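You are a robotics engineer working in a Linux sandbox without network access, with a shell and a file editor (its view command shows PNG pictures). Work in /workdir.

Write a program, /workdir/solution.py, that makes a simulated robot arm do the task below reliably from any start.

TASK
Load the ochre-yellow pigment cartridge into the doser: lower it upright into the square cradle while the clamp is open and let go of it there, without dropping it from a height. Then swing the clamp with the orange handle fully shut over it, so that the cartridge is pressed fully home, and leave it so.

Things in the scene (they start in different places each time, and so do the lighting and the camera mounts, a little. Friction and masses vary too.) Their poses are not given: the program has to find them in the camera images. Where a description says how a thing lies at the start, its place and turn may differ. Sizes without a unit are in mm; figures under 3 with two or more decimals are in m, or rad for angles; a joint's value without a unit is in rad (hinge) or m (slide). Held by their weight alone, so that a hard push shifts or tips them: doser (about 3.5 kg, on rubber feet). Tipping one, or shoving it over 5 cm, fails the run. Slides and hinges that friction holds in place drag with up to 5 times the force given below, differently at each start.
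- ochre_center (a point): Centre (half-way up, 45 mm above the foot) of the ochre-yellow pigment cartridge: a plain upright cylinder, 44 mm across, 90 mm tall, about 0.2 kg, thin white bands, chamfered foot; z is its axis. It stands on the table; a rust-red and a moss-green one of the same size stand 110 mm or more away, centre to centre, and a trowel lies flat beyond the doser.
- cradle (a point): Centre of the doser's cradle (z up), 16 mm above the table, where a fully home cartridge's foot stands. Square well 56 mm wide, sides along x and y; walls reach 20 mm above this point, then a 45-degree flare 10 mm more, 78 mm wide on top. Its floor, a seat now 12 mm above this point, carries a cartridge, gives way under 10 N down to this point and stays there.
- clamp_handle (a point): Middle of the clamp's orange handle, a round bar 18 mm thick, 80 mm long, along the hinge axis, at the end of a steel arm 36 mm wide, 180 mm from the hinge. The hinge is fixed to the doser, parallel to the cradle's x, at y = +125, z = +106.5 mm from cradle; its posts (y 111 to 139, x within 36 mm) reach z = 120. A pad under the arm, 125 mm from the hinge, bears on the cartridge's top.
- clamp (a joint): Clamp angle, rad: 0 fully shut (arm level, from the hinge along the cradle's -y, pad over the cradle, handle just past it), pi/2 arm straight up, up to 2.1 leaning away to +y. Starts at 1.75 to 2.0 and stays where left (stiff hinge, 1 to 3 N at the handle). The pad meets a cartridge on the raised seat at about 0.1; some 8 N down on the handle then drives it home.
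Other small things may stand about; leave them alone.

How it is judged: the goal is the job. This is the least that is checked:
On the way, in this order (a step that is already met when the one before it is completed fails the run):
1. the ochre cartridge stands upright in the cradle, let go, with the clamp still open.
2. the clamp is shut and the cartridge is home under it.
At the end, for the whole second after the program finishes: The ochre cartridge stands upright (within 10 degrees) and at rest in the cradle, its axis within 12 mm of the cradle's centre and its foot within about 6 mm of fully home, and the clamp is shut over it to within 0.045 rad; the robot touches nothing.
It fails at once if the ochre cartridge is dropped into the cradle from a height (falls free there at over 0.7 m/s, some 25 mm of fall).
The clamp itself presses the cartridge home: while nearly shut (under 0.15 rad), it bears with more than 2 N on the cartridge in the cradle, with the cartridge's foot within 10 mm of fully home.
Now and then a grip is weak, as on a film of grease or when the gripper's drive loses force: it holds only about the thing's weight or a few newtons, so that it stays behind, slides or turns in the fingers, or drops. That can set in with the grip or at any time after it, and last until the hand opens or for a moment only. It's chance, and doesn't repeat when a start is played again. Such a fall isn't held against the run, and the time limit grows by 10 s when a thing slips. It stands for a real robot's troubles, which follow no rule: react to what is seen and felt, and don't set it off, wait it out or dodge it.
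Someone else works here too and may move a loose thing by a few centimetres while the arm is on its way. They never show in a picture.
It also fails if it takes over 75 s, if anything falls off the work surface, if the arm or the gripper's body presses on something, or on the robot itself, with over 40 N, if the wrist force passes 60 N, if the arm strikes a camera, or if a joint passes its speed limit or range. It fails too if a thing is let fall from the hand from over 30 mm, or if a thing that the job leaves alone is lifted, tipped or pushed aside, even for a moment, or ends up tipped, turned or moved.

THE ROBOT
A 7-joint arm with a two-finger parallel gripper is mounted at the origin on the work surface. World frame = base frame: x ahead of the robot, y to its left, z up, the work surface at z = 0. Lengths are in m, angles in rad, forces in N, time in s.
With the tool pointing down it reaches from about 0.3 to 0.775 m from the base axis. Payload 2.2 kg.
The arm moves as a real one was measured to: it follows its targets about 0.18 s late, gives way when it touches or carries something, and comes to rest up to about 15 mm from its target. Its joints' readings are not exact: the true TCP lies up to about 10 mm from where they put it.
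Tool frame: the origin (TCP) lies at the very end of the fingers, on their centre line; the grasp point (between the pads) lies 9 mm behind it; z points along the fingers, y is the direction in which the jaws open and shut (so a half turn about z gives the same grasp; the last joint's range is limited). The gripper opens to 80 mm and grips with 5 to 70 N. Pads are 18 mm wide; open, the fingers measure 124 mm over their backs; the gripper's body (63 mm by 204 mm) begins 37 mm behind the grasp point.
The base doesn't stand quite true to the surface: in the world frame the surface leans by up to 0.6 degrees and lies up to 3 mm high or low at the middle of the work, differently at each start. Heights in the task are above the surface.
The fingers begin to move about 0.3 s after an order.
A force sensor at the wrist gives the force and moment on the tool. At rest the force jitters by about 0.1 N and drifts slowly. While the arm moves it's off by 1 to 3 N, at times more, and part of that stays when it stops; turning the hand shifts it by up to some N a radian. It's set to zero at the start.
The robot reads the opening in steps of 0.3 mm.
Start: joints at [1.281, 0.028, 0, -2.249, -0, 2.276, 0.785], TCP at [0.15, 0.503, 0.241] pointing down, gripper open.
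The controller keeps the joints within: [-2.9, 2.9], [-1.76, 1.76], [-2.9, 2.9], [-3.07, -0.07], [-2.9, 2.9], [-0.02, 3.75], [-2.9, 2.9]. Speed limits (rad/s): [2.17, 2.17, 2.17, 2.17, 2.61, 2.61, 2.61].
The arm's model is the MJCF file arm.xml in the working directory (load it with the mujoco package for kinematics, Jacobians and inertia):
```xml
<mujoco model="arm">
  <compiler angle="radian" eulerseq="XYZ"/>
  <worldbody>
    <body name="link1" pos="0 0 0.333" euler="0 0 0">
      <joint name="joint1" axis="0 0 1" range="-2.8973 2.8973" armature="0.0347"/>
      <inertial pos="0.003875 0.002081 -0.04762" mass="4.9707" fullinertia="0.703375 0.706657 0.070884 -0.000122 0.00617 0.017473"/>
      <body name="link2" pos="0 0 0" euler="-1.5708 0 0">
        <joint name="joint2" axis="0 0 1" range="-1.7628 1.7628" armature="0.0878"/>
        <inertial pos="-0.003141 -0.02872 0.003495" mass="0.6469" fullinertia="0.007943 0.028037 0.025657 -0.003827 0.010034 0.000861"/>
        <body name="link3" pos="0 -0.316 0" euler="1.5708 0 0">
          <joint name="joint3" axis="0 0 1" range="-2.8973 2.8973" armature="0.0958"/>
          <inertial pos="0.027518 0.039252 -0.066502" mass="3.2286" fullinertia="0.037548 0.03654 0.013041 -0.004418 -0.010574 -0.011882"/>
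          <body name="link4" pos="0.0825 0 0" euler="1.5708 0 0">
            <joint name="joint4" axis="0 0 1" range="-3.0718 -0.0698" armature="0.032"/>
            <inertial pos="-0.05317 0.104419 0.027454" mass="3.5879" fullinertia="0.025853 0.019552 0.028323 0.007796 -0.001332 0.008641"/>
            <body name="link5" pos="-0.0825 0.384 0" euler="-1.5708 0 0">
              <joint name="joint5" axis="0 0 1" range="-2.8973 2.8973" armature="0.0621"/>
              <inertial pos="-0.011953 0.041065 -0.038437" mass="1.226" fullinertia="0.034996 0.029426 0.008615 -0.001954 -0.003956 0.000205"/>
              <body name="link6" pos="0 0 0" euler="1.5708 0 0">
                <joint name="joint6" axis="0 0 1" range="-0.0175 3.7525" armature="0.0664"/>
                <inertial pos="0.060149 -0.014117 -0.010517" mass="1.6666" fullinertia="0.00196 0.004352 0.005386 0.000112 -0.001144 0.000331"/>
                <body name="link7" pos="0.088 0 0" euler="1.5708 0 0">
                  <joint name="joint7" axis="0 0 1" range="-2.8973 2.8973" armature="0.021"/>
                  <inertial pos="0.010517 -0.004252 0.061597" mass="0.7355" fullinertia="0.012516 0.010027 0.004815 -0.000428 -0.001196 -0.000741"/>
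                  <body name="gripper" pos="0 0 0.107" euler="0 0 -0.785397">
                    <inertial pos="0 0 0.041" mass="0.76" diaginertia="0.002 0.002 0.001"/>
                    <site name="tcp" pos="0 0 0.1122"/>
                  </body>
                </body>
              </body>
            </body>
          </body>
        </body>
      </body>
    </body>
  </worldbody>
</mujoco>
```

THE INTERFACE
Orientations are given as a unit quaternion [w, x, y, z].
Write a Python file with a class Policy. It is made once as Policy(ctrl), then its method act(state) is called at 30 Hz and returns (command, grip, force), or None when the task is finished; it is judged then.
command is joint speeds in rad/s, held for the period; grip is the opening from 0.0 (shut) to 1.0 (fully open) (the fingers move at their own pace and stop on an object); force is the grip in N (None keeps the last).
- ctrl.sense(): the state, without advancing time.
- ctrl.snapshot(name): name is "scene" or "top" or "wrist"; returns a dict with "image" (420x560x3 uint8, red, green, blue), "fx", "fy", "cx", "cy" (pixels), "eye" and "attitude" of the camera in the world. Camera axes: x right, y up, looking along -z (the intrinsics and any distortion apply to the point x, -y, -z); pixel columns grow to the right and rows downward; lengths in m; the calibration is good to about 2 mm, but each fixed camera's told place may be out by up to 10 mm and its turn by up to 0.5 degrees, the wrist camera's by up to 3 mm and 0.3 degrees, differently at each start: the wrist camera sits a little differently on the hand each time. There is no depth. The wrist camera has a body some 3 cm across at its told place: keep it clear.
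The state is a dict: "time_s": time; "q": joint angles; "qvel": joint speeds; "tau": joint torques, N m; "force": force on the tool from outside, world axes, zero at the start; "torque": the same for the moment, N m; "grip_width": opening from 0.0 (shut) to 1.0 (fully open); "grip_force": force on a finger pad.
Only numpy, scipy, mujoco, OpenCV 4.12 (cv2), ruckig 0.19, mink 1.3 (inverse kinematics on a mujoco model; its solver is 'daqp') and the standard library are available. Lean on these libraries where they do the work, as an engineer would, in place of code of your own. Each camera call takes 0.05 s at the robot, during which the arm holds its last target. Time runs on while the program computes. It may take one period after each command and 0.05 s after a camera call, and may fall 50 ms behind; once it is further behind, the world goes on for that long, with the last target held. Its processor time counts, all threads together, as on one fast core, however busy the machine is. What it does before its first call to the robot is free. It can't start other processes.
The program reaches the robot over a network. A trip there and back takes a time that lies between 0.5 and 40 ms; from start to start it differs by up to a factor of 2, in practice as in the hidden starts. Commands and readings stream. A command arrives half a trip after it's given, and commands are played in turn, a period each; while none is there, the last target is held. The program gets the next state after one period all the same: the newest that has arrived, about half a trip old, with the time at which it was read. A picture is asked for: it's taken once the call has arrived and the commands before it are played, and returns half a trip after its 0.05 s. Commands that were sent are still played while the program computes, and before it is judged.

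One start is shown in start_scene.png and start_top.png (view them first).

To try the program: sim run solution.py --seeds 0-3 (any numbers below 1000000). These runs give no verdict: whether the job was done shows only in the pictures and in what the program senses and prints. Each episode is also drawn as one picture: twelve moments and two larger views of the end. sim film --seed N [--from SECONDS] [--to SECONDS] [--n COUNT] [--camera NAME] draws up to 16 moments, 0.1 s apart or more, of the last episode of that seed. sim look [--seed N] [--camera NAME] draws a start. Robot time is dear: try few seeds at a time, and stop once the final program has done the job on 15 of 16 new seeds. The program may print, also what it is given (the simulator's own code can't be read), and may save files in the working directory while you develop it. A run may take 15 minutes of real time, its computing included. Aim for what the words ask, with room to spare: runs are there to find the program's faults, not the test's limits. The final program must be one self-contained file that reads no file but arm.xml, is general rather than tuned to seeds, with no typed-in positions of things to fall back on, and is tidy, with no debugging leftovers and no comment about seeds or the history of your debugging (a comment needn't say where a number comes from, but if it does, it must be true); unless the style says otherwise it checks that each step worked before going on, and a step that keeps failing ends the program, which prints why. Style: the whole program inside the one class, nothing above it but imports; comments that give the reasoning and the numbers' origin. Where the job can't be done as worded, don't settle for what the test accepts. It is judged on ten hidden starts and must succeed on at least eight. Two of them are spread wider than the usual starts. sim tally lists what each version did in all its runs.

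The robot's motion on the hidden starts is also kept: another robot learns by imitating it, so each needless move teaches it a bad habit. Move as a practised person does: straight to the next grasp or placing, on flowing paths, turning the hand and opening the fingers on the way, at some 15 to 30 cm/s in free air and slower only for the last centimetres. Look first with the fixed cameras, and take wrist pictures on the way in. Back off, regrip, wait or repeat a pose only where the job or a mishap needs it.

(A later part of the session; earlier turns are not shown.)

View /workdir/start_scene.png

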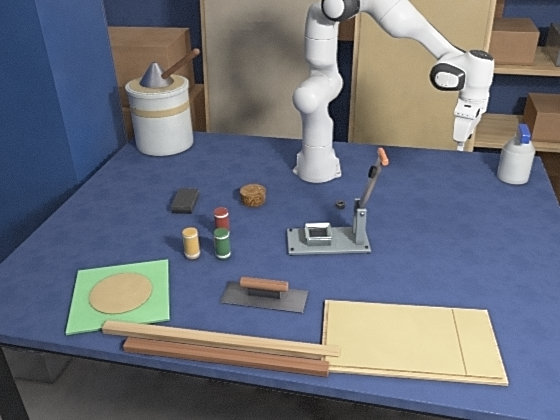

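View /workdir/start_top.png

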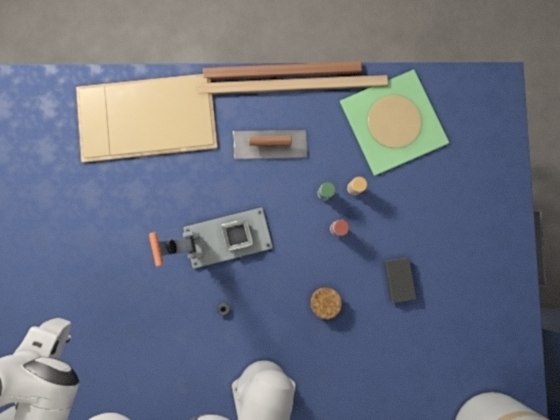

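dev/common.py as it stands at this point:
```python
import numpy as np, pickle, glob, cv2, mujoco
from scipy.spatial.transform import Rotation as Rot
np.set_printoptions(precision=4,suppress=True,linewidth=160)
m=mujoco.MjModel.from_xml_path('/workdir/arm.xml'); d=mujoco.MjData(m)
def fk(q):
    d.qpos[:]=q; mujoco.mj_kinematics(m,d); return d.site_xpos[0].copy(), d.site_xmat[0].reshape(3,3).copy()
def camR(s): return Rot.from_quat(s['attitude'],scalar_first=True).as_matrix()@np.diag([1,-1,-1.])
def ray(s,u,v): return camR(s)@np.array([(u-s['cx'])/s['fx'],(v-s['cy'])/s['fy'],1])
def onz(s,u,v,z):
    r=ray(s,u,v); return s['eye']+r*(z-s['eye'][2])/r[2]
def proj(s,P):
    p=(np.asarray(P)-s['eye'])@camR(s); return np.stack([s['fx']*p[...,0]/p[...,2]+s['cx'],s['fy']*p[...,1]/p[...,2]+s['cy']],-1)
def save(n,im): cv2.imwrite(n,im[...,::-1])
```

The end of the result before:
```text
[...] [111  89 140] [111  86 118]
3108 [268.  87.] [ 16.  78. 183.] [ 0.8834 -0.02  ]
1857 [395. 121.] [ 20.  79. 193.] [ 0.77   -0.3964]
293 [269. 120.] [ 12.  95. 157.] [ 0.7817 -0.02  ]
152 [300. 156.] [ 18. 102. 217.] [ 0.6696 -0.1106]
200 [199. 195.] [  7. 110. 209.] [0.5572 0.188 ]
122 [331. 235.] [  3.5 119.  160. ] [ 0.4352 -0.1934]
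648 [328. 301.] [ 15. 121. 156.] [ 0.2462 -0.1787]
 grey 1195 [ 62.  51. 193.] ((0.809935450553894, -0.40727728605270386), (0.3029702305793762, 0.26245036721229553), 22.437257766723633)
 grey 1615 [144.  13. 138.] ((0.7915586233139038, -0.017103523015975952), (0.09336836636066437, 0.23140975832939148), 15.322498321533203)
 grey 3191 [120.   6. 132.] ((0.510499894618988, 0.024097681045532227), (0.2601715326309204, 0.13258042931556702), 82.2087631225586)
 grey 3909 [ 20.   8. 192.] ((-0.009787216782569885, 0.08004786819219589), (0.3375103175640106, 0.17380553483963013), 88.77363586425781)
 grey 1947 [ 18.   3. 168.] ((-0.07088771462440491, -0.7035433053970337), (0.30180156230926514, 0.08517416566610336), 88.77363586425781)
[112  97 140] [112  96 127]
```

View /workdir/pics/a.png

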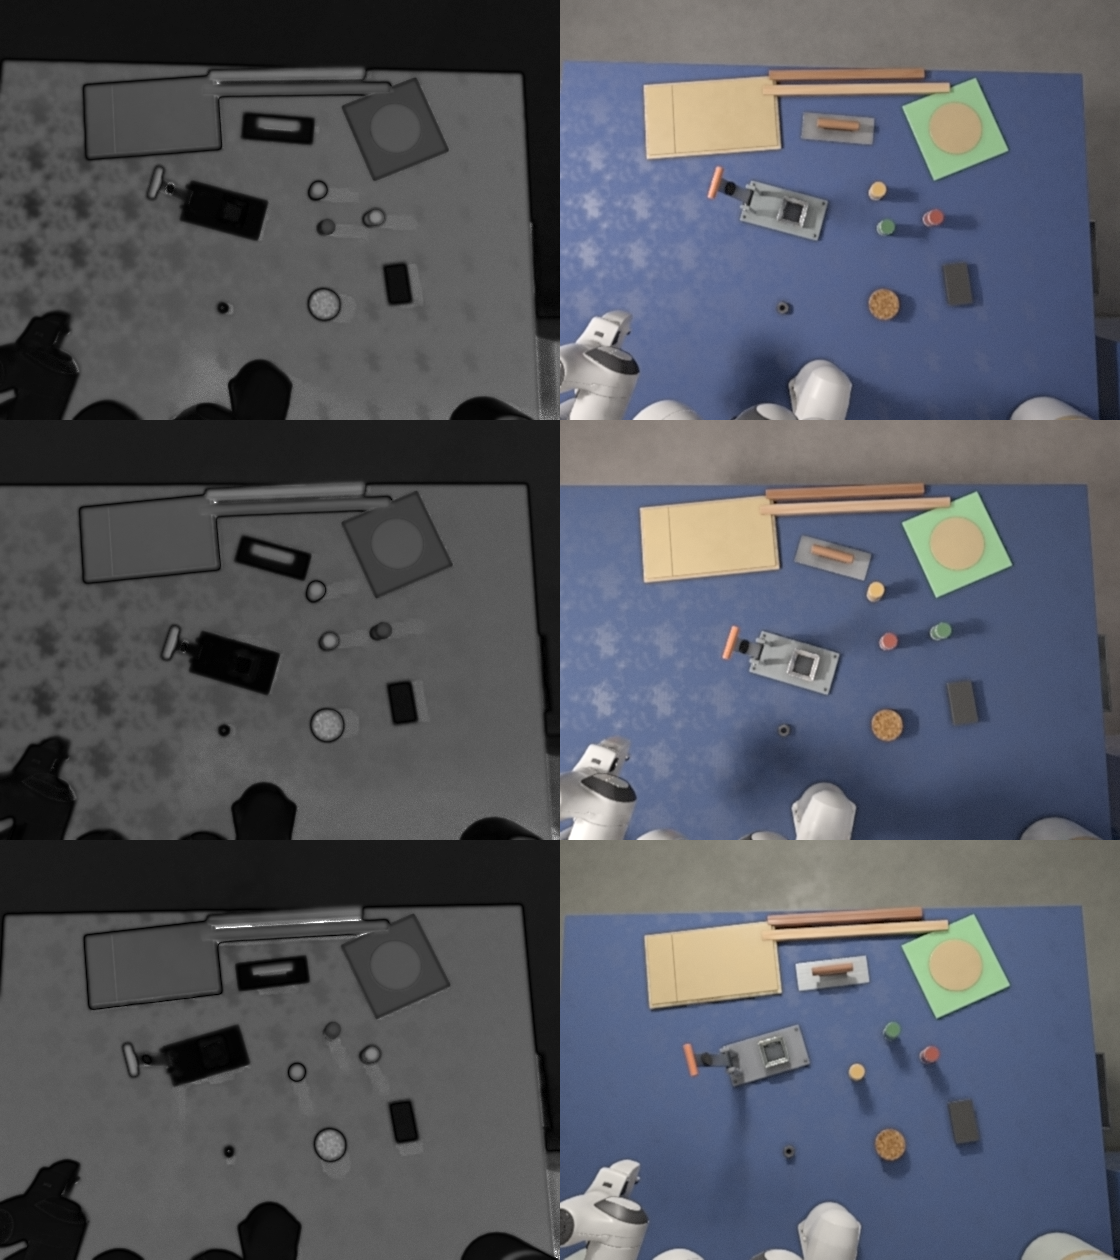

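```bash
cd /workdir; cat > dev/probe1.py <<'E'
import numpy as np, pickle, time, cv2, mujoco, mink
from scipy.spatial.transform import Rotation as Rot
from scipy.interpolate import BSpline
DT=1/30
def camR(s): return Rot.from_quat(s['attitude'],scalar_first=True).as_matrix()@np.diag([1,-1,-1.])
def onz(s,u,v,z):
    r=camR(s)@np.array([(u-s['cx'])/s['fx'],(v-s['cy'])/s['fy'],1]); return s['eye']+r*(z-s['eye'][2])/r[2]
def proj(s,P):
    p=(np.asarray(P)-s['eye'])@camR(s); return np.stack([s['fx']*p[...,0]/p[...,2]+s['cx'],s['fy']*p[...,1]/p[...,2]+s['cy']],-1)
def coarse(s):
    hsv=cv2.cvtColor(s['image'],cv2.COLOR_RGB2HSV); h,sa,v=[hsv[...,i] for i in range(3)]
    n,l,st,c=cv2.connectedComponentsWithStats(((h>14)&(h<25)&(sa>80)&(v>90)).astype(np.uint8))
    och=[onz(s,*c[i],.085) for i in range(1,n) if 90<st[i,4]<300 and max(st[i,2:4])<25][0]
    grey=(sa<55).astype(np.float32); vf=v.astype(np.float32)
    inner=cv2.blur(vf,(13,13)); ring=(cv2.blur(vf,(33,33))*33*33-cv2.blur(vf,(21,21))*21*21)/(33*33-21*21)
    sc=(ring-inner)/(ring+20)*(cv2.blur(grey,(35,35))>.9); sc[330:]=0
    vv,uu=np.unravel_index(sc.argmax(),sc.shape); cr=onz(s,uu,vv,.032)
    X,Y=np.meshgrid(np.arange(-.08,.081,.005),np.arange(-.1,.16,.005)); W=np.where((abs(X)<.065)&(Y>-.085),1,-1)
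    def f(a):
        P=np.stack([cr[0]+X*np.cos(a)-Y*np.sin(a),cr[1]+X*np.sin(a)+Y*np.cos(a),0*X+.016],-1); p=proj(s,P).astype(np.float32)
        return (cv2.remap(grey,p[...,0],p[...,1],1)*W).sum()
    return och,cr,max(np.radians(np.arange(-180,180,2)),key=f)
class Policy:
    def __init__(s, ctrl):
        s.c=ctrl; s.m=mujoco.MjModel.from_xml_path('arm.xml'); s.cfg=mink.Configuration(s.m); s.g=s.run(); s.log=[]; s.pics=[]
        s.task=mink.FrameTask('tcp','site',1.,.3); s.post=mink.PostureTask(s.m,cost=[0,0,.02,0,0,0,0]); s.post.set_target(np.zeros(7)); s.grip=1.
    def act(s,st):
        s.st=st
        r=next(s.g,None)
        if r is None: pickle.dump((s.log,s.pics,s.info),open('data/p1_%d.pkl'%time.time_ns(),'wb'))
        return r
    def step(s,x):
        R=Rot.from_euler('z',x[3]).as_matrix()@np.diag([1,-1,-1.])
        s.task.set_target(mink.SE3.from_rotation_and_translation(mink.SO3.from_matrix(R),x[:3]))
        v=np.clip(mink.solve_ik(s.cfg,[s.task,s.post],DT,'daqp',damping=1e-6),-1.8,1.8); s.cfg.integrate_inplace(v,DT); s.x=x
        s.log.append(dict(s.st,qt=s.cfg.q.copy(),x=x.copy(),cpu=time.process_time()))
        yield v,s.grip,30.
    def snap(s,tag,n='wrist'): s.pics.append(dict(s.c.snapshot(n),tag=tag,i=len(s.log),after=s.c.sense()))
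    def go(s,pts,v,every=0):
        P=np.array([s.x]+pts); k=min(3,len(P)-1); b=BSpline(np.r_[[0]*k,np.linspace(0,1,len(P)-k+1),[1]*k],P,k)
        Q=b(np.linspace(0,1,200)); L=np.r_[0,np.cumsum(np.linalg.norm(np.diff(Q[:,:3],axis=0),axis=1))]
        n=int((L[-1]/v*1.5+.3)/DT)
        for i in range(1,n+1):
            t=i/n; a=L[-1]*t*t*(3-2*t)
            yield from s.step(np.array([np.interp(a,L,Q[:,j]) for j in range(4)]))
            if every and i%every==0: s.snap('mv')
    def wait(s,T):
        for i in range(int(T/DT)): yield from s.step(s.x)
    def run(s):
        s.snap('top','top'); s.snap('scene','scene'); och,cr,yaw=s.info=coarse(s.pics[0]); print(s.info)
        s.cfg.update(s.st['q']); T=s.cfg.get_transform_frame_to_world('tcp','site'); R=T.rotation().as_matrix()
        s.x=np.r_[T.translation(),np.arctan2(R[1,0],R[0,0])]; a=yaw+np.pi/2
        ey=np.array([-np.sin(yaw),np.cos(yaw)]); ex=np.array([np.cos(yaw),np.sin(yaw)])
        D=lambda x,y,z:np.r_[cr[:2]+x*ex+y*ey,z,a]
        yield from s.go([np.r_[s.x[:2],.38,s.x[3]],D(0,.2,.4),D(0,.1,.38),D(0,-.03,.36)],.28,12); yield from s.wait(.7); s.snap('hi')
        yield from s.go([D(0,-.04,.2)],.25); yield from s.wait(.7); s.snap('mid')
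        yield from s.go([D(0,0,.12)],.2); yield from s.wait(.7); s.snap('low')
        yield from s.go([D(0,-.03,.2),np.r_[och[:2],.24,a],np.r_[och[:2],.15,a]],.25,12); yield from s.wait(.7); s.snap('och')
        yield from s.go([np.r_[och[:2],.11,a]],.1); yield from s.wait(.7); s.snap('och2')
E
sim run dev/probe1.py --seeds 0-1; ls data pics
```

```text
seed 0: ran (15.57 s)
  peaks (forces smoothed over 0.04 s; joint_speed as a share of its limit): {'wrist_N': 1.36, 'joint_speed': 0.29}
  printed:
    (array([ 0.64159291, -0.15596988,  0.085     ]), array([0.42587902, 0.07196456, 0.032     ]), np.float64(-0.3490658503988659))
seed 1: ran (15.42 s)
  peaks (forces smoothed over 0.04 s; joint_speed as a share of its limit): {'wrist_N': 49.04, 'joint_speed': 0.82}
  printed:
    (array([0.8666472 , 0.17880991, 0.085     ]), array([0.53010433, 0.18339375, 0.032     ]), np.float64(0.3490658503988659))
seed 0 drawn, picture: /workdir/pics/film_8_0.png
seed 1 drawn, picture: /workdir/pics/film_8_1.png
2 run
data:
p0_1799213682350627714.pkl
p0_1799213682498884375.pkl
p0_1799213682499025775.pkl
p0_1799213682870426369.pkl
p0_1799213684069777786.pkl
p0_1799213684112113399.pkl
p1_1799213841507589306.pkl
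p1_1799213841860867912.pkl

pics:
a.png
b.png
film_8_0.png
film_8_1.png
look_1.png
look_2.png
look_3.png
look_4.png
```

```bash
cd /workdir/dev; cat > v2.py <<'E'
from common import *
F=sorted(glob.glob('../data/p1*'))
for k,f in enumerate(F):
    log,pics,info=pickle.load(open(f,'rb')); print(info)
    ims=[p['image'] for p in pics[2:]]
    while len(ims)%4: ims.append(ims[0]*0)
    save(f'../pics/w{k}.png',cv2.resize(np.vstack([np.hstack(ims[i:i+4]) for i in range(0,len(ims),4)]),None,fx=.8,fy=.8,interpolation=cv2.INTER_AREA))
    if info[0][0]<.8:
      for i,l in enumerate(log):
        if i%4==0: print(i,round(l['time_s'],3),l['x'][:3],((fk(l['q'])[0]-l['x'][:3])*1e3).round(1),((fk(l['q'])[0]-log[max(0,i-6)]['x'][:3])*1e3).round(1),((l['q']-l['qt'])*1e3).round(0),l['force'].round(1))
      for p in pics[2:]:
        pp,R=fk(p['after']['q']); print(p['tag'],p['i'],p['after']['time_s'],log[p['i']-1]['time_s'],R.T@(p['eye']-pp))
E
python v2.py; python -c "import matplotlib"
```

View /workdir/pics/film_8_0.png

View /workdir/pics/w0.png

View /workdir/pics/w1.png

```text
(array([ 0.6416, -0.156 ,  0.085 ]), array([0.4259, 0.072 , 0.032 ]), np.float64(-0.3490658503988659))
0 0.0 [0.1499 0.5028 0.2396] [-0.   0.  -0.1] [-0.   0.  -0.1] [-0.  2.  0.  3.  0. -4. -0.] [0. 0. 0.]
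4 0.242 [0.15   0.5028 0.243 ] [-0.   0.  -3.6] [ 0.   0.  -0.1] [-0.  7.  0. -1.  0.  4.  0.] [-0. -0. -0.]
8 0.375 [0.1503 0.5026 0.2508] [ -0.4   0.3 -11.3] [-0.   0.  -1.3] [ 1. 18.  0. -8.  0. 24.  1.] [-0. -0.  0.]
12 0.508 [0.1516 0.5017 0.2624] [ -1.6   1.3 -22.6] [-0.1  0.2 -6.6] [  4.  35.   0. -20.   0.  52.   3.] [-0.2  0.  -0.5]
16 0.7 [0.1547 0.4995 0.2773] [ -4.3   5.  -30.3] [-0.4  2.2 -9.1] [ 10.  48.   0. -27.   0.  80.  10.] [-0.5  0.1 -0.4]
20 0.833 [0.1607 0.4951 0.2945] [ -9.7   8.7 -37.5] [ -1.8   3.1 -12.5] [ 22.  60.   0. -33.   0.  97.  22.] [-1.  -0.2 -0.4]
24 0.967 [0.1707 0.488  0.3124] [-16.1  13.7 -40.1] [ -2.8   4.  -13.3] [ 37.  66.   0. -32.   0. 102.  43.] [-1.1 -0.3 -0.9]
28 1.158 [0.1847 0.4777 0.3296] [-19.8  17.1 -32.2] [-0.3  2.9 -6.1] [ 47.  55.   0. -24.   0.  86.  60.] [0.2 0.3 0.2]
32 1.292 [0.2025 0.4645 0.3447] [-28.3  23.3 -33.5] [ -3.    4.6 -10. ] [ 68.  59.   0. -24.   0.  89.  80.] [-1.3  0.  -0.3]
36 1.425 [0.2232 0.4489 0.3574] [-33.9  28.5 -31.5] [ -3.8   6.  -11.6] [ 84.  58.   0. -20.   0.  82.  94.] [-0.4  0.1 -1.2]
40 1.625 [0.2461 0.4313 0.3676] [-29.   26.6 -21.8] [ 4.5  0.9 -5.6] [ 77.  41.  -1. -14.   0.  62.  89.] [0.4 0.5 1.1]
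44 1.758 [0.2705 0.4121 0.3755] [-37.9  33.4 -21.5] [-1.8  5.2 -8.8] [101.  38.  -1. -17.   0.  61. 110.] [-0.9  0.9 -0.7]
48 1.892 [0.2959 0.3916 0.3814] [-41.2  37.2 -19.5] [ -3.5   7.  -10. ] [112.  31.  -1. -19.   0.  56. 120.] [0.6 0.5 0.3]
52 2.083 [0.3217 0.3701 0.3855] [-32.6  31.7 -14.2] [ 6.  -0.2 -7.4] [ 94.  17.  -2. -21.   0.  44. 104.] [ 0.3 -0.4  0.2]
56 2.217 [0.3476 0.3476 0.3881] [-39.6  38.2 -13.1] [-0.8  4.8 -8.6] [114.   8.  -3. -27.   0.  42. 122.] [-1.4 -0.1  0.3]
60 2.35 [0.3729 0.3243 0.3895] [-41.1  41.3 -11.5] [-2.9  6.6 -8.9] [121.  -1.  -3. -32.   0.  39. 127.] [-0.   0.7 -0.4]
64 2.542 [0.397 0.3   0.39 ] [-31.4  33.2  -8.5] [ 5.3 -2.9 -7.4] [ 95. -11.  -3. -36.   0.  34. 105.] [-0.7 -0.6  0.2]
68 2.675 [0.419  0.2744 0.3897] [-36.4  40.3  -6.5] [-2.6  2.5 -6.6] [112. -21.  -3. -42.   0.  32. 119.] [ 0.   0.9 -0.3]
72 2.808 [0.4371 0.247  0.3886] [-34.9  43.9  -3.7] [-6.1  3.6 -5. ] [115. -25.  -3. -39.   0.  30. 122.] [ 0.3  0.4 -0.2]
76 3.0 [0.4491 0.2178 0.3863] [-20.8  36.7  -1.2] [-0.3 -6.4 -4.1] [ 88. -12.  -4. -19.   0.  23.  99.] [-0.  -1.6  0.6]
80 3.133 [0.4533 0.1882 0.383 ] [-13.4  46.2   1.1] [-4.1  1.8 -3.6] [100.  14.  -4.  14.   0.  13. 110.] [-0.2  0.7 -0.2]
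84 3.267 [0.4513 0.1601 0.379 ] [ 0.6 49.3  4.4] [-0.2  6.5 -1.4] [ 97.  49.  -4.  59.   0.   2. 107.] [0.6 0.1 1. ]
88 3.467 [0.446  0.1347 0.375 ] [15.5 37.   1.6] [ 8.6 -2.1 -4.3] [67. 82. -4. 87.  0. -8. 81.] [ 0.7 -0.4 -0.1]
92 3.6 [0.4395 0.1121 0.3713] [19.7 41.3  1.4] [10.3  6.4 -4.3] [ 77. 100.  -4. 105.   0. -16.  90.] [-0.1  0.7 -1. ]
96 3.733 [0.433  0.0924 0.368 ] [20.2 38.6  1.8] [10.4  7.9 -3.3] [ 75. 100.  -4. 104.   0. -22.  88.] [0.2 0.1 0. ]
100 3.925 [0.4271 0.0756 0.3653] [15.3 25.5  2. ] [ 6.3 -0.8 -2.3] [ 53.  76.  -4.  80.   0. -27.  68.] [-0.2 -0.2 -0.3]
104 4.058 [0.4223 0.0621 0.363 ] [13.8 25.6  2.5] [ 6.2  4.2 -1.1] [ 56.  69.  -4.  74.   0. -27.  70.] [ 0.2 -0.   0.8]
108 4.192 [0.4187 0.0521 0.3614] [11.9 21.6  1.4] [ 6.   5.2 -1.3] [ 49.  61.  -4.  63.   0. -24.  63.] [ 0.5 -0.7  0.1]
112 4.383 [0.4164 0.0459 0.3604] [ 7.9 11.5 -0.6] [ 4.   0.8 -2.3] [ 29.  44.  -4.  42.   0. -20.  43.] [-0.6  0.1 -0.2]
116 4.517 [0.4156 0.0438 0.36  ] [ 5.8  8.1 -1.3] [ 4.1  3.3 -2.1] [ 21.  36.  -4.  33.   0. -18.  35.] [ 0.1  0.  -0.3]
120 4.65 [0.4156 0.0438 0.36  ] [ 3.9  4.2 -2.1] [ 3.7  3.6 -2.2] [ 13.  29.  -4.  24.   0. -16.  26.] [ 0.2 -0.1 -0.2]
124 4.783 [0.4156 0.0438 0.36  ] [ 3.   2.9 -2.4] [ 3.   2.9 -2.4] [ 10.  25.  -4.  20.   0. -15.  24.] [-0.  -0.1 -0.2]
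128 4.917 [0.4156 0.0438 0.36  ] [ 2.9  2.9 -2.5] [ 2.9  2.9 -2.5] [ 10.  25.  -4.  19.   0. -15.  24.] [0.2 0.1 0. ]
132 5.05 [0.4156 0.0438 0.36  ] [ 2.9  2.9 -2.5] [ 2.9  2.9 -2.5] [ 10.  25.  -4.  19.   0. -15.  24.] [0.  0.1 0. ]
136 5.183 [0.4156 0.0438 0.36  ] [ 2.9  2.9 -2.5] [ 2.9  2.9 -2.5] [ 10.  25.  -4.  19.   0. -15.  24.] [ 0.1  0.1 -0.1]
140 5.375 [0.4156 0.0436 0.357 ] [2.9 3.1 0.5] [ 2.9  2.9 -2.5] [ 10.  23.  -4.  26.   0. -23.  24.] [ 0.1  0.2 -0. ]
144 5.508 [0.4153 0.0429 0.345 ] [ 3.2  3.8 12.1] [ 2.9  2.9 -2.6] [ 12.  16.  -4.  49.   0. -53.  26.] [ 0.1 -0.1  0.5]
148 5.642 [0.4149 0.0418 0.326 ] [ 3.4  4.8 26.4] [2.9 3.3 0.3] [ 14.   1.  -4.  74.   0. -88.  28.] [-0.2  0.1  0.7]
152 5.775 [0.4144 0.0404 0.3024] [ 2.3  5.5 37.9] [1.6 3.6 4.1] [  16.  -22.   -4.   84.    0. -115.   30.] [ 0.3 -0.5  0.8]
156 5.908 [0.4138 0.0389 0.2768] [ 0.5  5.7 44.8] [-0.3  3.4  6.9] [  17.  -48.   -4.   79.    0. -132.   30.] [ 0.4 -0.4  0.8]
160 6.042 [0.4133 0.0374 0.2514] [-0.4  5.6 46.2] [-1.3  3.3  7.8] [  17.  -67.   -4.   68.    0. -136.   30.] [ 0.8 -0.1  0.7]
164 6.175 [0.4128 0.0361 0.2287] [-0.8  5.3 42.5] [-1.6  3.3  7.3] [  17.  -75.   -4.   53.    0. -128.   30.] [-0.6 -0.3  1.1]
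168 6.308 [0.4124 0.035  0.2113] [-1.2  4.9 34.6] [-1.8  3.2  6.3] [  16.  -70.   -4.   36.    0. -108.   29.] [-0.8 -0.7 -0.4]
172 6.442 [0.4122 0.0345 0.2014] [-1.6  4.2 22.8] [-2.   3.2  4.9] [ 14. -51.  -4.  21.   0. -75.  27.] [-0.3  0.  -0.9]
176 6.575 [0.4122 0.0344 0.2   ] [-2.   3.4  8.3] [-2.1  3.1  3.1] [ 12. -21.  -4.   7.   0. -34.  25.] [-0.5 -0.3 -0.7]
180 6.708 [0.4122 0.0344 0.2   ] [-2.   3.1  0.6] [-2.   3.1  0.6] [ 11.  -2.  -4.   3.   0. -15.  24.] [ 0.5  0.1 -0.3]
184 6.842 [0.4122 0.0344 0.2   ] [-1.8  3.1 -0.5] [-1.8  3.1 -0.5] [ 11.   1.  -4.   3.   0. -12.  24.] [0.1 0.1 0.1]
188 6.975 [0.4122 0.0344 0.2   ] [-1.8  3.1 -0.5] [-1.8  3.1 -0.5] [ 11.   1.  -4.   3.   0. -12.  24.] [ 0.   0.1 -0. ]
192 7.108 [0.4122 0.0344 0.2   ] [-1.8  3.1 -0.5] [-1.8  3.1 -0.5] [ 11.   1.  -4.   3.   0. -12.  24.] [-0.1  0.2 -0. ]
196 7.242 [0.4122 0.0345 0.1997] [-1.8  2.9 -0.2] [-1.8  3.1 -0.5] [ 11.   1.  -4.   3.   0. -13.  24.] [0.1 0.1 0. ]
200 7.442 [0.4133 0.0373 0.1937] [-2.8  0.1  5.8] [-1.8  3.1 -0.5] [  5. -17.  -4.   4.   0. -31.  18.] [-0.1  0.1 -0.1]
204 7.575 [0.4153 0.043  0.1817] [-4.3 -5.5 17.7] [-1.6  2.   1.8] [ -9. -52.  -4.   4.   0. -64.   4.] [0.2 0.2 0.2]
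208 7.708 [0.418  0.0503 0.1662] [ -5.5 -12.   28.6] [-1.7 -1.6  6.5] [-25. -89.  -3.  -2.   0. -89. -12.] [-0.1  0.2  0.6]
212 7.842 [0.4208 0.058  0.1498] [ -6.5 -15.8  33.4] [-2.3 -4.3  8.9] [ -34. -109.   -2.  -11.    0.  -97.  -29.] [0.3 0.  0.7]
216 7.975 [0.4233 0.065  0.1349] [ -6.8 -16.1  31.8] [-2.9 -5.3  8.8] [ -34. -109.   -2.  -19.    0.  -89.  -44.] [-0.4 -0.1  0.1]
220 8.108 [0.4252 0.07   0.1241] [ -7.6 -13.9  24.6] [-4.5 -5.5  6.7] [-28. -92.  -2. -25.   0. -66. -44.] [ 0.  -0.   0.4]
224 8.242 [0.4259 0.072  0.12  ] [-8.4 -9.5 12.9] [-6.9 -5.3  4. ] [-17. -59.  -2. -28.   0. -33. -36.] [ 0.2  0.3 -0.1]
228 8.375 [0.4259 0.072  0.12  ] [-8.2 -5.5  2.5] [-8.  -4.9  1.4] [ -8. -27.  -1. -25.   0.  -8. -27.] [-0.2 -0.2 -0.6]
232 8.508 [0.4259 0.072  0.12  ] [-7.2 -4.3 -1. ] [-7.2 -4.3 -1. ] [ -6. -13.  -1. -19.   0.  -2. -25.] [ 0.   0.4 -0.4]
236 8.642 [0.4259 0.072  0.12  ] [-6.  -4.1 -0.5] [-6.  -4.1 -0.5] [ -6. -12.  -1. -17.   0.  -2. -25.] [-0.  -0.4  0.1]
240 8.775 [0.4259 0.072  0.12  ] [-5.4 -4.1 -0.2] [-5.4 -4.1 -0.2] [ -6. -12.  -1. -16.   0.  -2. -25.] [ 0.4 -0.   0. ]
244 8.908 [0.4259 0.072  0.12  ] [-5.4 -4.1 -0.2] [-5.4 -4.1 -0.2] [ -6. -12.  -1. -15.   0.  -2. -25.] [ 0.  -0.1  0. ]
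248 9.1 [0.4257 0.0714 0.1216] [-5.2 -3.4 -1.8] [-5.4 -4.1 -0.2] [ -5.  -7.  -1. -15.   0.   2. -24.] [-0.   0.1  0.1]
252 9.233 [0.4257 0.0683 0.1284] [-5.1 -0.4 -8.5] [-5.3 -4.  -0.3] [  2.  14.  -1. -14.   0.  22. -17.] [-0.1  0.  -0.1]
256 9.367 [0.4279 0.0617 0.1389] [ -6.3   6.4 -18.4] [-4.  -2.1 -3.9] [ 18.  40.  -1. -17.   0.  54.  -1.] [ 0.   0.  -0.2]
260 9.558 [0.4341 0.0512 0.1509] [ -8.1  14.7 -24.2] [-0.3  0.4 -6.7] [ 37.  50.  -1. -27.   0.  81.  25.] [ 0.4  0.1 -0.3]
264 9.692 [0.4445 0.0373 0.1626] [-14.8  23.3 -27.8] [ -0.8   3.7 -10. ] [ 58.  40.  -1. -52.   0.  97.  59.] [ 0.1  0.3 -0.3]
268 9.825 [0.4585 0.0208 0.1732] [-22.2  29.8 -27.2] [ -2.5   6.1 -10.8] [ 72.  15.  -1. -79.   0. 100.  82.] [ 0.2  0.7 -0.3]
272 10.025 [0.4752 0.0025 0.1824] [-21.7  24.7 -17.6] [ 2.4 -2.2 -3.2] [ 56. -18.  -1. -85.   0.  77.  70.] [ 0.6  0.7 -0.8]
276 10.158 [ 0.4941 -0.0171  0.19  ] [-31.1  31.1 -15.7] [-3.5  2.1 -3.8] [  66.  -53.   -1. -123.    0.   84.   82.] [-0.6  1.2 -1.1]
280 10.292 [ 0.5144 -0.0374  0.1957] [-39.3  36.4 -10.7] [-9.4  6.2 -1.4] [  72.  -92.   -1. -158.    0.   84.   87.] [-0.5  0.   0.5]
284 10.492 [ 0.5354 -0.0579  0.1996] [-34.4  27.9  -1.1] [-3.1 -2.8  5.4] [  49. -103.   -1. -147.    0.   67.   65.] [ 1.2 -1.5  0.9]
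288 10.625 [ 0.5566 -0.0781  0.2013] [-40.9  33.1  -0.7] [-9.1  2.7  2.7] [  54. -124.   -1. -177.    0.   76.   70.] [ 0.4 -0.4  0.1]
292 10.758 [ 0.5772 -0.0974  0.2007] [-44.1  36.8   1.7] [-12.9   7.5   1.7] [  55. -139.   -1. -198.    0.   79.   71.] [-0.8 -0.4  1.1]
296 10.95 [ 0.5965 -0.1152  0.1975] [-34.7  27.2   6.2] [-5.2 -0.1  2.4] [  37. -121.   -1. -166.    0.   65.   53.] [ 1.7 -1.3  0.5]
300 11.083 [ 0.6137 -0.1309  0.1915] [-36.4  28.2   9.2] [-9.8  3.8  1.3] [  35. -132.   -1. -178.    0.   64.   52.] [-0.  -0.5 -0.6]
304 11.217 [ 0.6276 -0.1435  0.1823] [-34.4  27.3  14.7] [-12.2   7.2   2. ] [  33. -136.   -1. -174.    0.   55.   49.] [-0.7  0.8 -0.7]
308 11.408 [ 0.6368 -0.1517  0.1705] [-21.7  16.1  16. ] [-6.1  2.  -0.8] [  18. -100.   -1. -118.    0.   35.   35.] [ 1.1 -1.5 -0.7]
312 11.542 [ 0.6408 -0.1552  0.1591] [-16.   11.1  17.2] [-8.2  4.1 -0.3] [ 12. -83.  -1. -89.   0.  20.  29.] [ 0.4 -0.8 -0.7]
316 11.675 [ 0.6416 -0.1559  0.1518] [-10.7   7.1  13.8] [-8.5  5.2  1. ] [  8. -58.  -1. -58.   0.   8.  25.] [ 0.3 -0.7  0.6]
320 11.875 [ 0.6416 -0.156   0.15  ] [-7.5  5.   1.2] [-7.3  4.8 -3.6] [  6. -23.  -1. -33.   0.   5.  23.] [-0.2 -0.5 -0.6]
324 12.008 [ 0.6416 -0.156   0.15  ] [-6.8  4.8 -2.3] [-6.8  4.8 -2.5] [  6. -14.  -1. -27.   0.   5.  23.] [ 0.2 -0.1 -0.5]
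328 12.142 [ 0.6416 -0.156   0.15  ] [-6.1  4.7 -1.9] [-6.1  4.7 -1.9] [  6. -13.  -1. -25.   0.   5.  23.] [ 0.2 -0.1 -0. ]
332 12.275 [ 0.6416 -0.156   0.15  ] [-5.5  4.5 -1.3] [-5.5  4.5 -1.3] [  6. -13.  -1. -24.   0.   5.  23.] [ 0.1  0.2 -0. ]
336 12.408 [ 0.6416 -0.156   0.15  ] [-5.4  4.5 -1.2] [-5.4  4.5 -1.2] [  6. -13.  -1. -23.   0.   5.  23.] [-0.1  0.1  0. ]
340 12.542 [ 0.6416 -0.156   0.15  ] [-5.4  4.5 -1.2] [-5.4  4.5 -1.2] [  6. -13.  -1. -23.   0.   5.  23.] [0.1 0.1 0. ]
344 12.742 [ 0.6416 -0.156   0.1475] [-5.4  4.5  1.3] [-5.4  4.5 -1.2] [  6. -17.  -1. -23.   0.   0.  23.] [0.1 0.1 0.1]
348 12.875 [ 0.6416 -0.156   0.141 ] [-5.4  4.5  7.7] [-5.4  4.5 -0.6] [  6. -27.  -1. -21.   0. -12.  23.] [0.  0.2 0.3]
352 13.008 [ 0.6416 -0.156   0.1323] [-5.7  4.6 14.3] [-5.7  4.6  2. ] [  6. -38.  -1. -19.   0. -26.  23.] [ 0.2 -0.3  0.5]
356 13.142 [ 0.6416 -0.156   0.1232] [-5.5  4.6 17.3] [-5.5  4.6  3.7] [  6. -42.  -1. -18.   0. -32.  23.] [ 0.3 -0.5  0.5]
360 13.275 [ 0.6416 -0.156   0.1154] [-5.2  4.5 15.7] [-5.2  4.5  3.4] [  6. -39.  -1. -18.   0. -30.  23.] [-0.2  0.4 -0.5]
364 13.408 [ 0.6416 -0.156   0.1107] [-5.2  4.5 10.3] [-5.2  4.5  2. ] [  6. -30.  -1. -18.   0. -21.  23.] [ 0.4  0.2 -0.2]
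368 13.542 [ 0.6416 -0.156   0.11  ] [-5.3  4.5  3. ] [-5.3  4.5  0.5] [  6. -17.  -1. -18.   0.  -9.  23.] [-0.1  0.5 -0.4]
372 13.675 [ 0.6416 -0.156   0.11  ] [-5.5  4.5 -1. ] [-5.5  4.5 -1. ] [  6. -10.  -1. -18.   0.  -3.  23.] [ 0.2  0.1 -0.1]
376 13.808 [ 0.6416 -0.156   0.11  ] [-5.4  4.5 -1.3] [-5.4  4.5 -1.3] [  6. -10.  -1. -18.   0.  -2.  23.] [0.  0.  0.1]
380 13.942 [ 0.6416 -0.156   0.11  ] [-5.4  4.5 -1.3] [-5.4  4.5 -1.3] [  6. -10.  -1. -18.   0.  -2.  23.] [0.1 0.  0.1]
384 14.075 [ 0.6416 -0.156   0.11  ] [-5.4  4.5 -1.3] [-5.4  4.5 -1.3] [  6. -10.  -1. -18.   0.  -2.  23.] [0.2 0.1 0.1]
mv 12 0.5667 0.475 [ 0.0769 -0.0145 -0.0909]
mv 24 1.025 0.9333 [ 0.0779 -0.0174 -0.0854]
mv 36 1.4917 1.3917 [ 0.08   -0.0245 -0.0856]
mv 48 1.95 1.8583 [ 0.081  -0.0262 -0.0893]
mv 60 2.4083 2.3167 [ 0.0823 -0.0268 -0.0911]
mv 72 2.8667 2.775 [ 0.0841 -0.0253 -0.0918]
mv 84 3.3333 3.2333 [ 0.0868 -0.0232 -0.0939]
mv 96 3.7917 3.7 [ 0.0864 -0.0152 -0.0932]
mv 108 4.25 4.1583 [ 0.0826 -0.0146 -0.0932]
hi 138 5.3083 5.2167 [ 0.0772 -0.0145 -0.0922]
mid 196 7.3083 7.2083 [ 0.0772 -0.0145 -0.0922]
low 246 9.0333 8.9417 [ 0.0772 -0.0145 -0.0922]
mv 258 9.4917 9.4 [ 0.0774 -0.0158 -0.0905]
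mv 270 9.9583 9.8583 [ 0.082  -0.0219 -0.0866]
mv 282 10.425 10.325 [ 0.0826 -0.0249 -0.0884]
mv 294 10.8833 10.7917 [ 0.0813 -0.0243 -0.092 ]
mv 306 11.3417 11.25 [ 0.08   -0.0217 -0.0951]
mv 318 11.8083 11.7083 [ 0.0774 -0.0158 -0.0965]
och 341 12.6417 12.5417 [ 0.0772 -0.0145 -0.0922]
och2 388 14.2667 14.175 [ 0.0772 -0.0145 -0.0922]
(array([0.8666, 0.1788, 0.085 ]), array([0.5301, 0.1834, 0.032 ]), np.float64(0.3490658503988659))
Traceback (most recent call last):
  File "<string>", line 1, in <module>
    import matplotlib
ModuleNotFoundError: No module named 'matplotlib'
```

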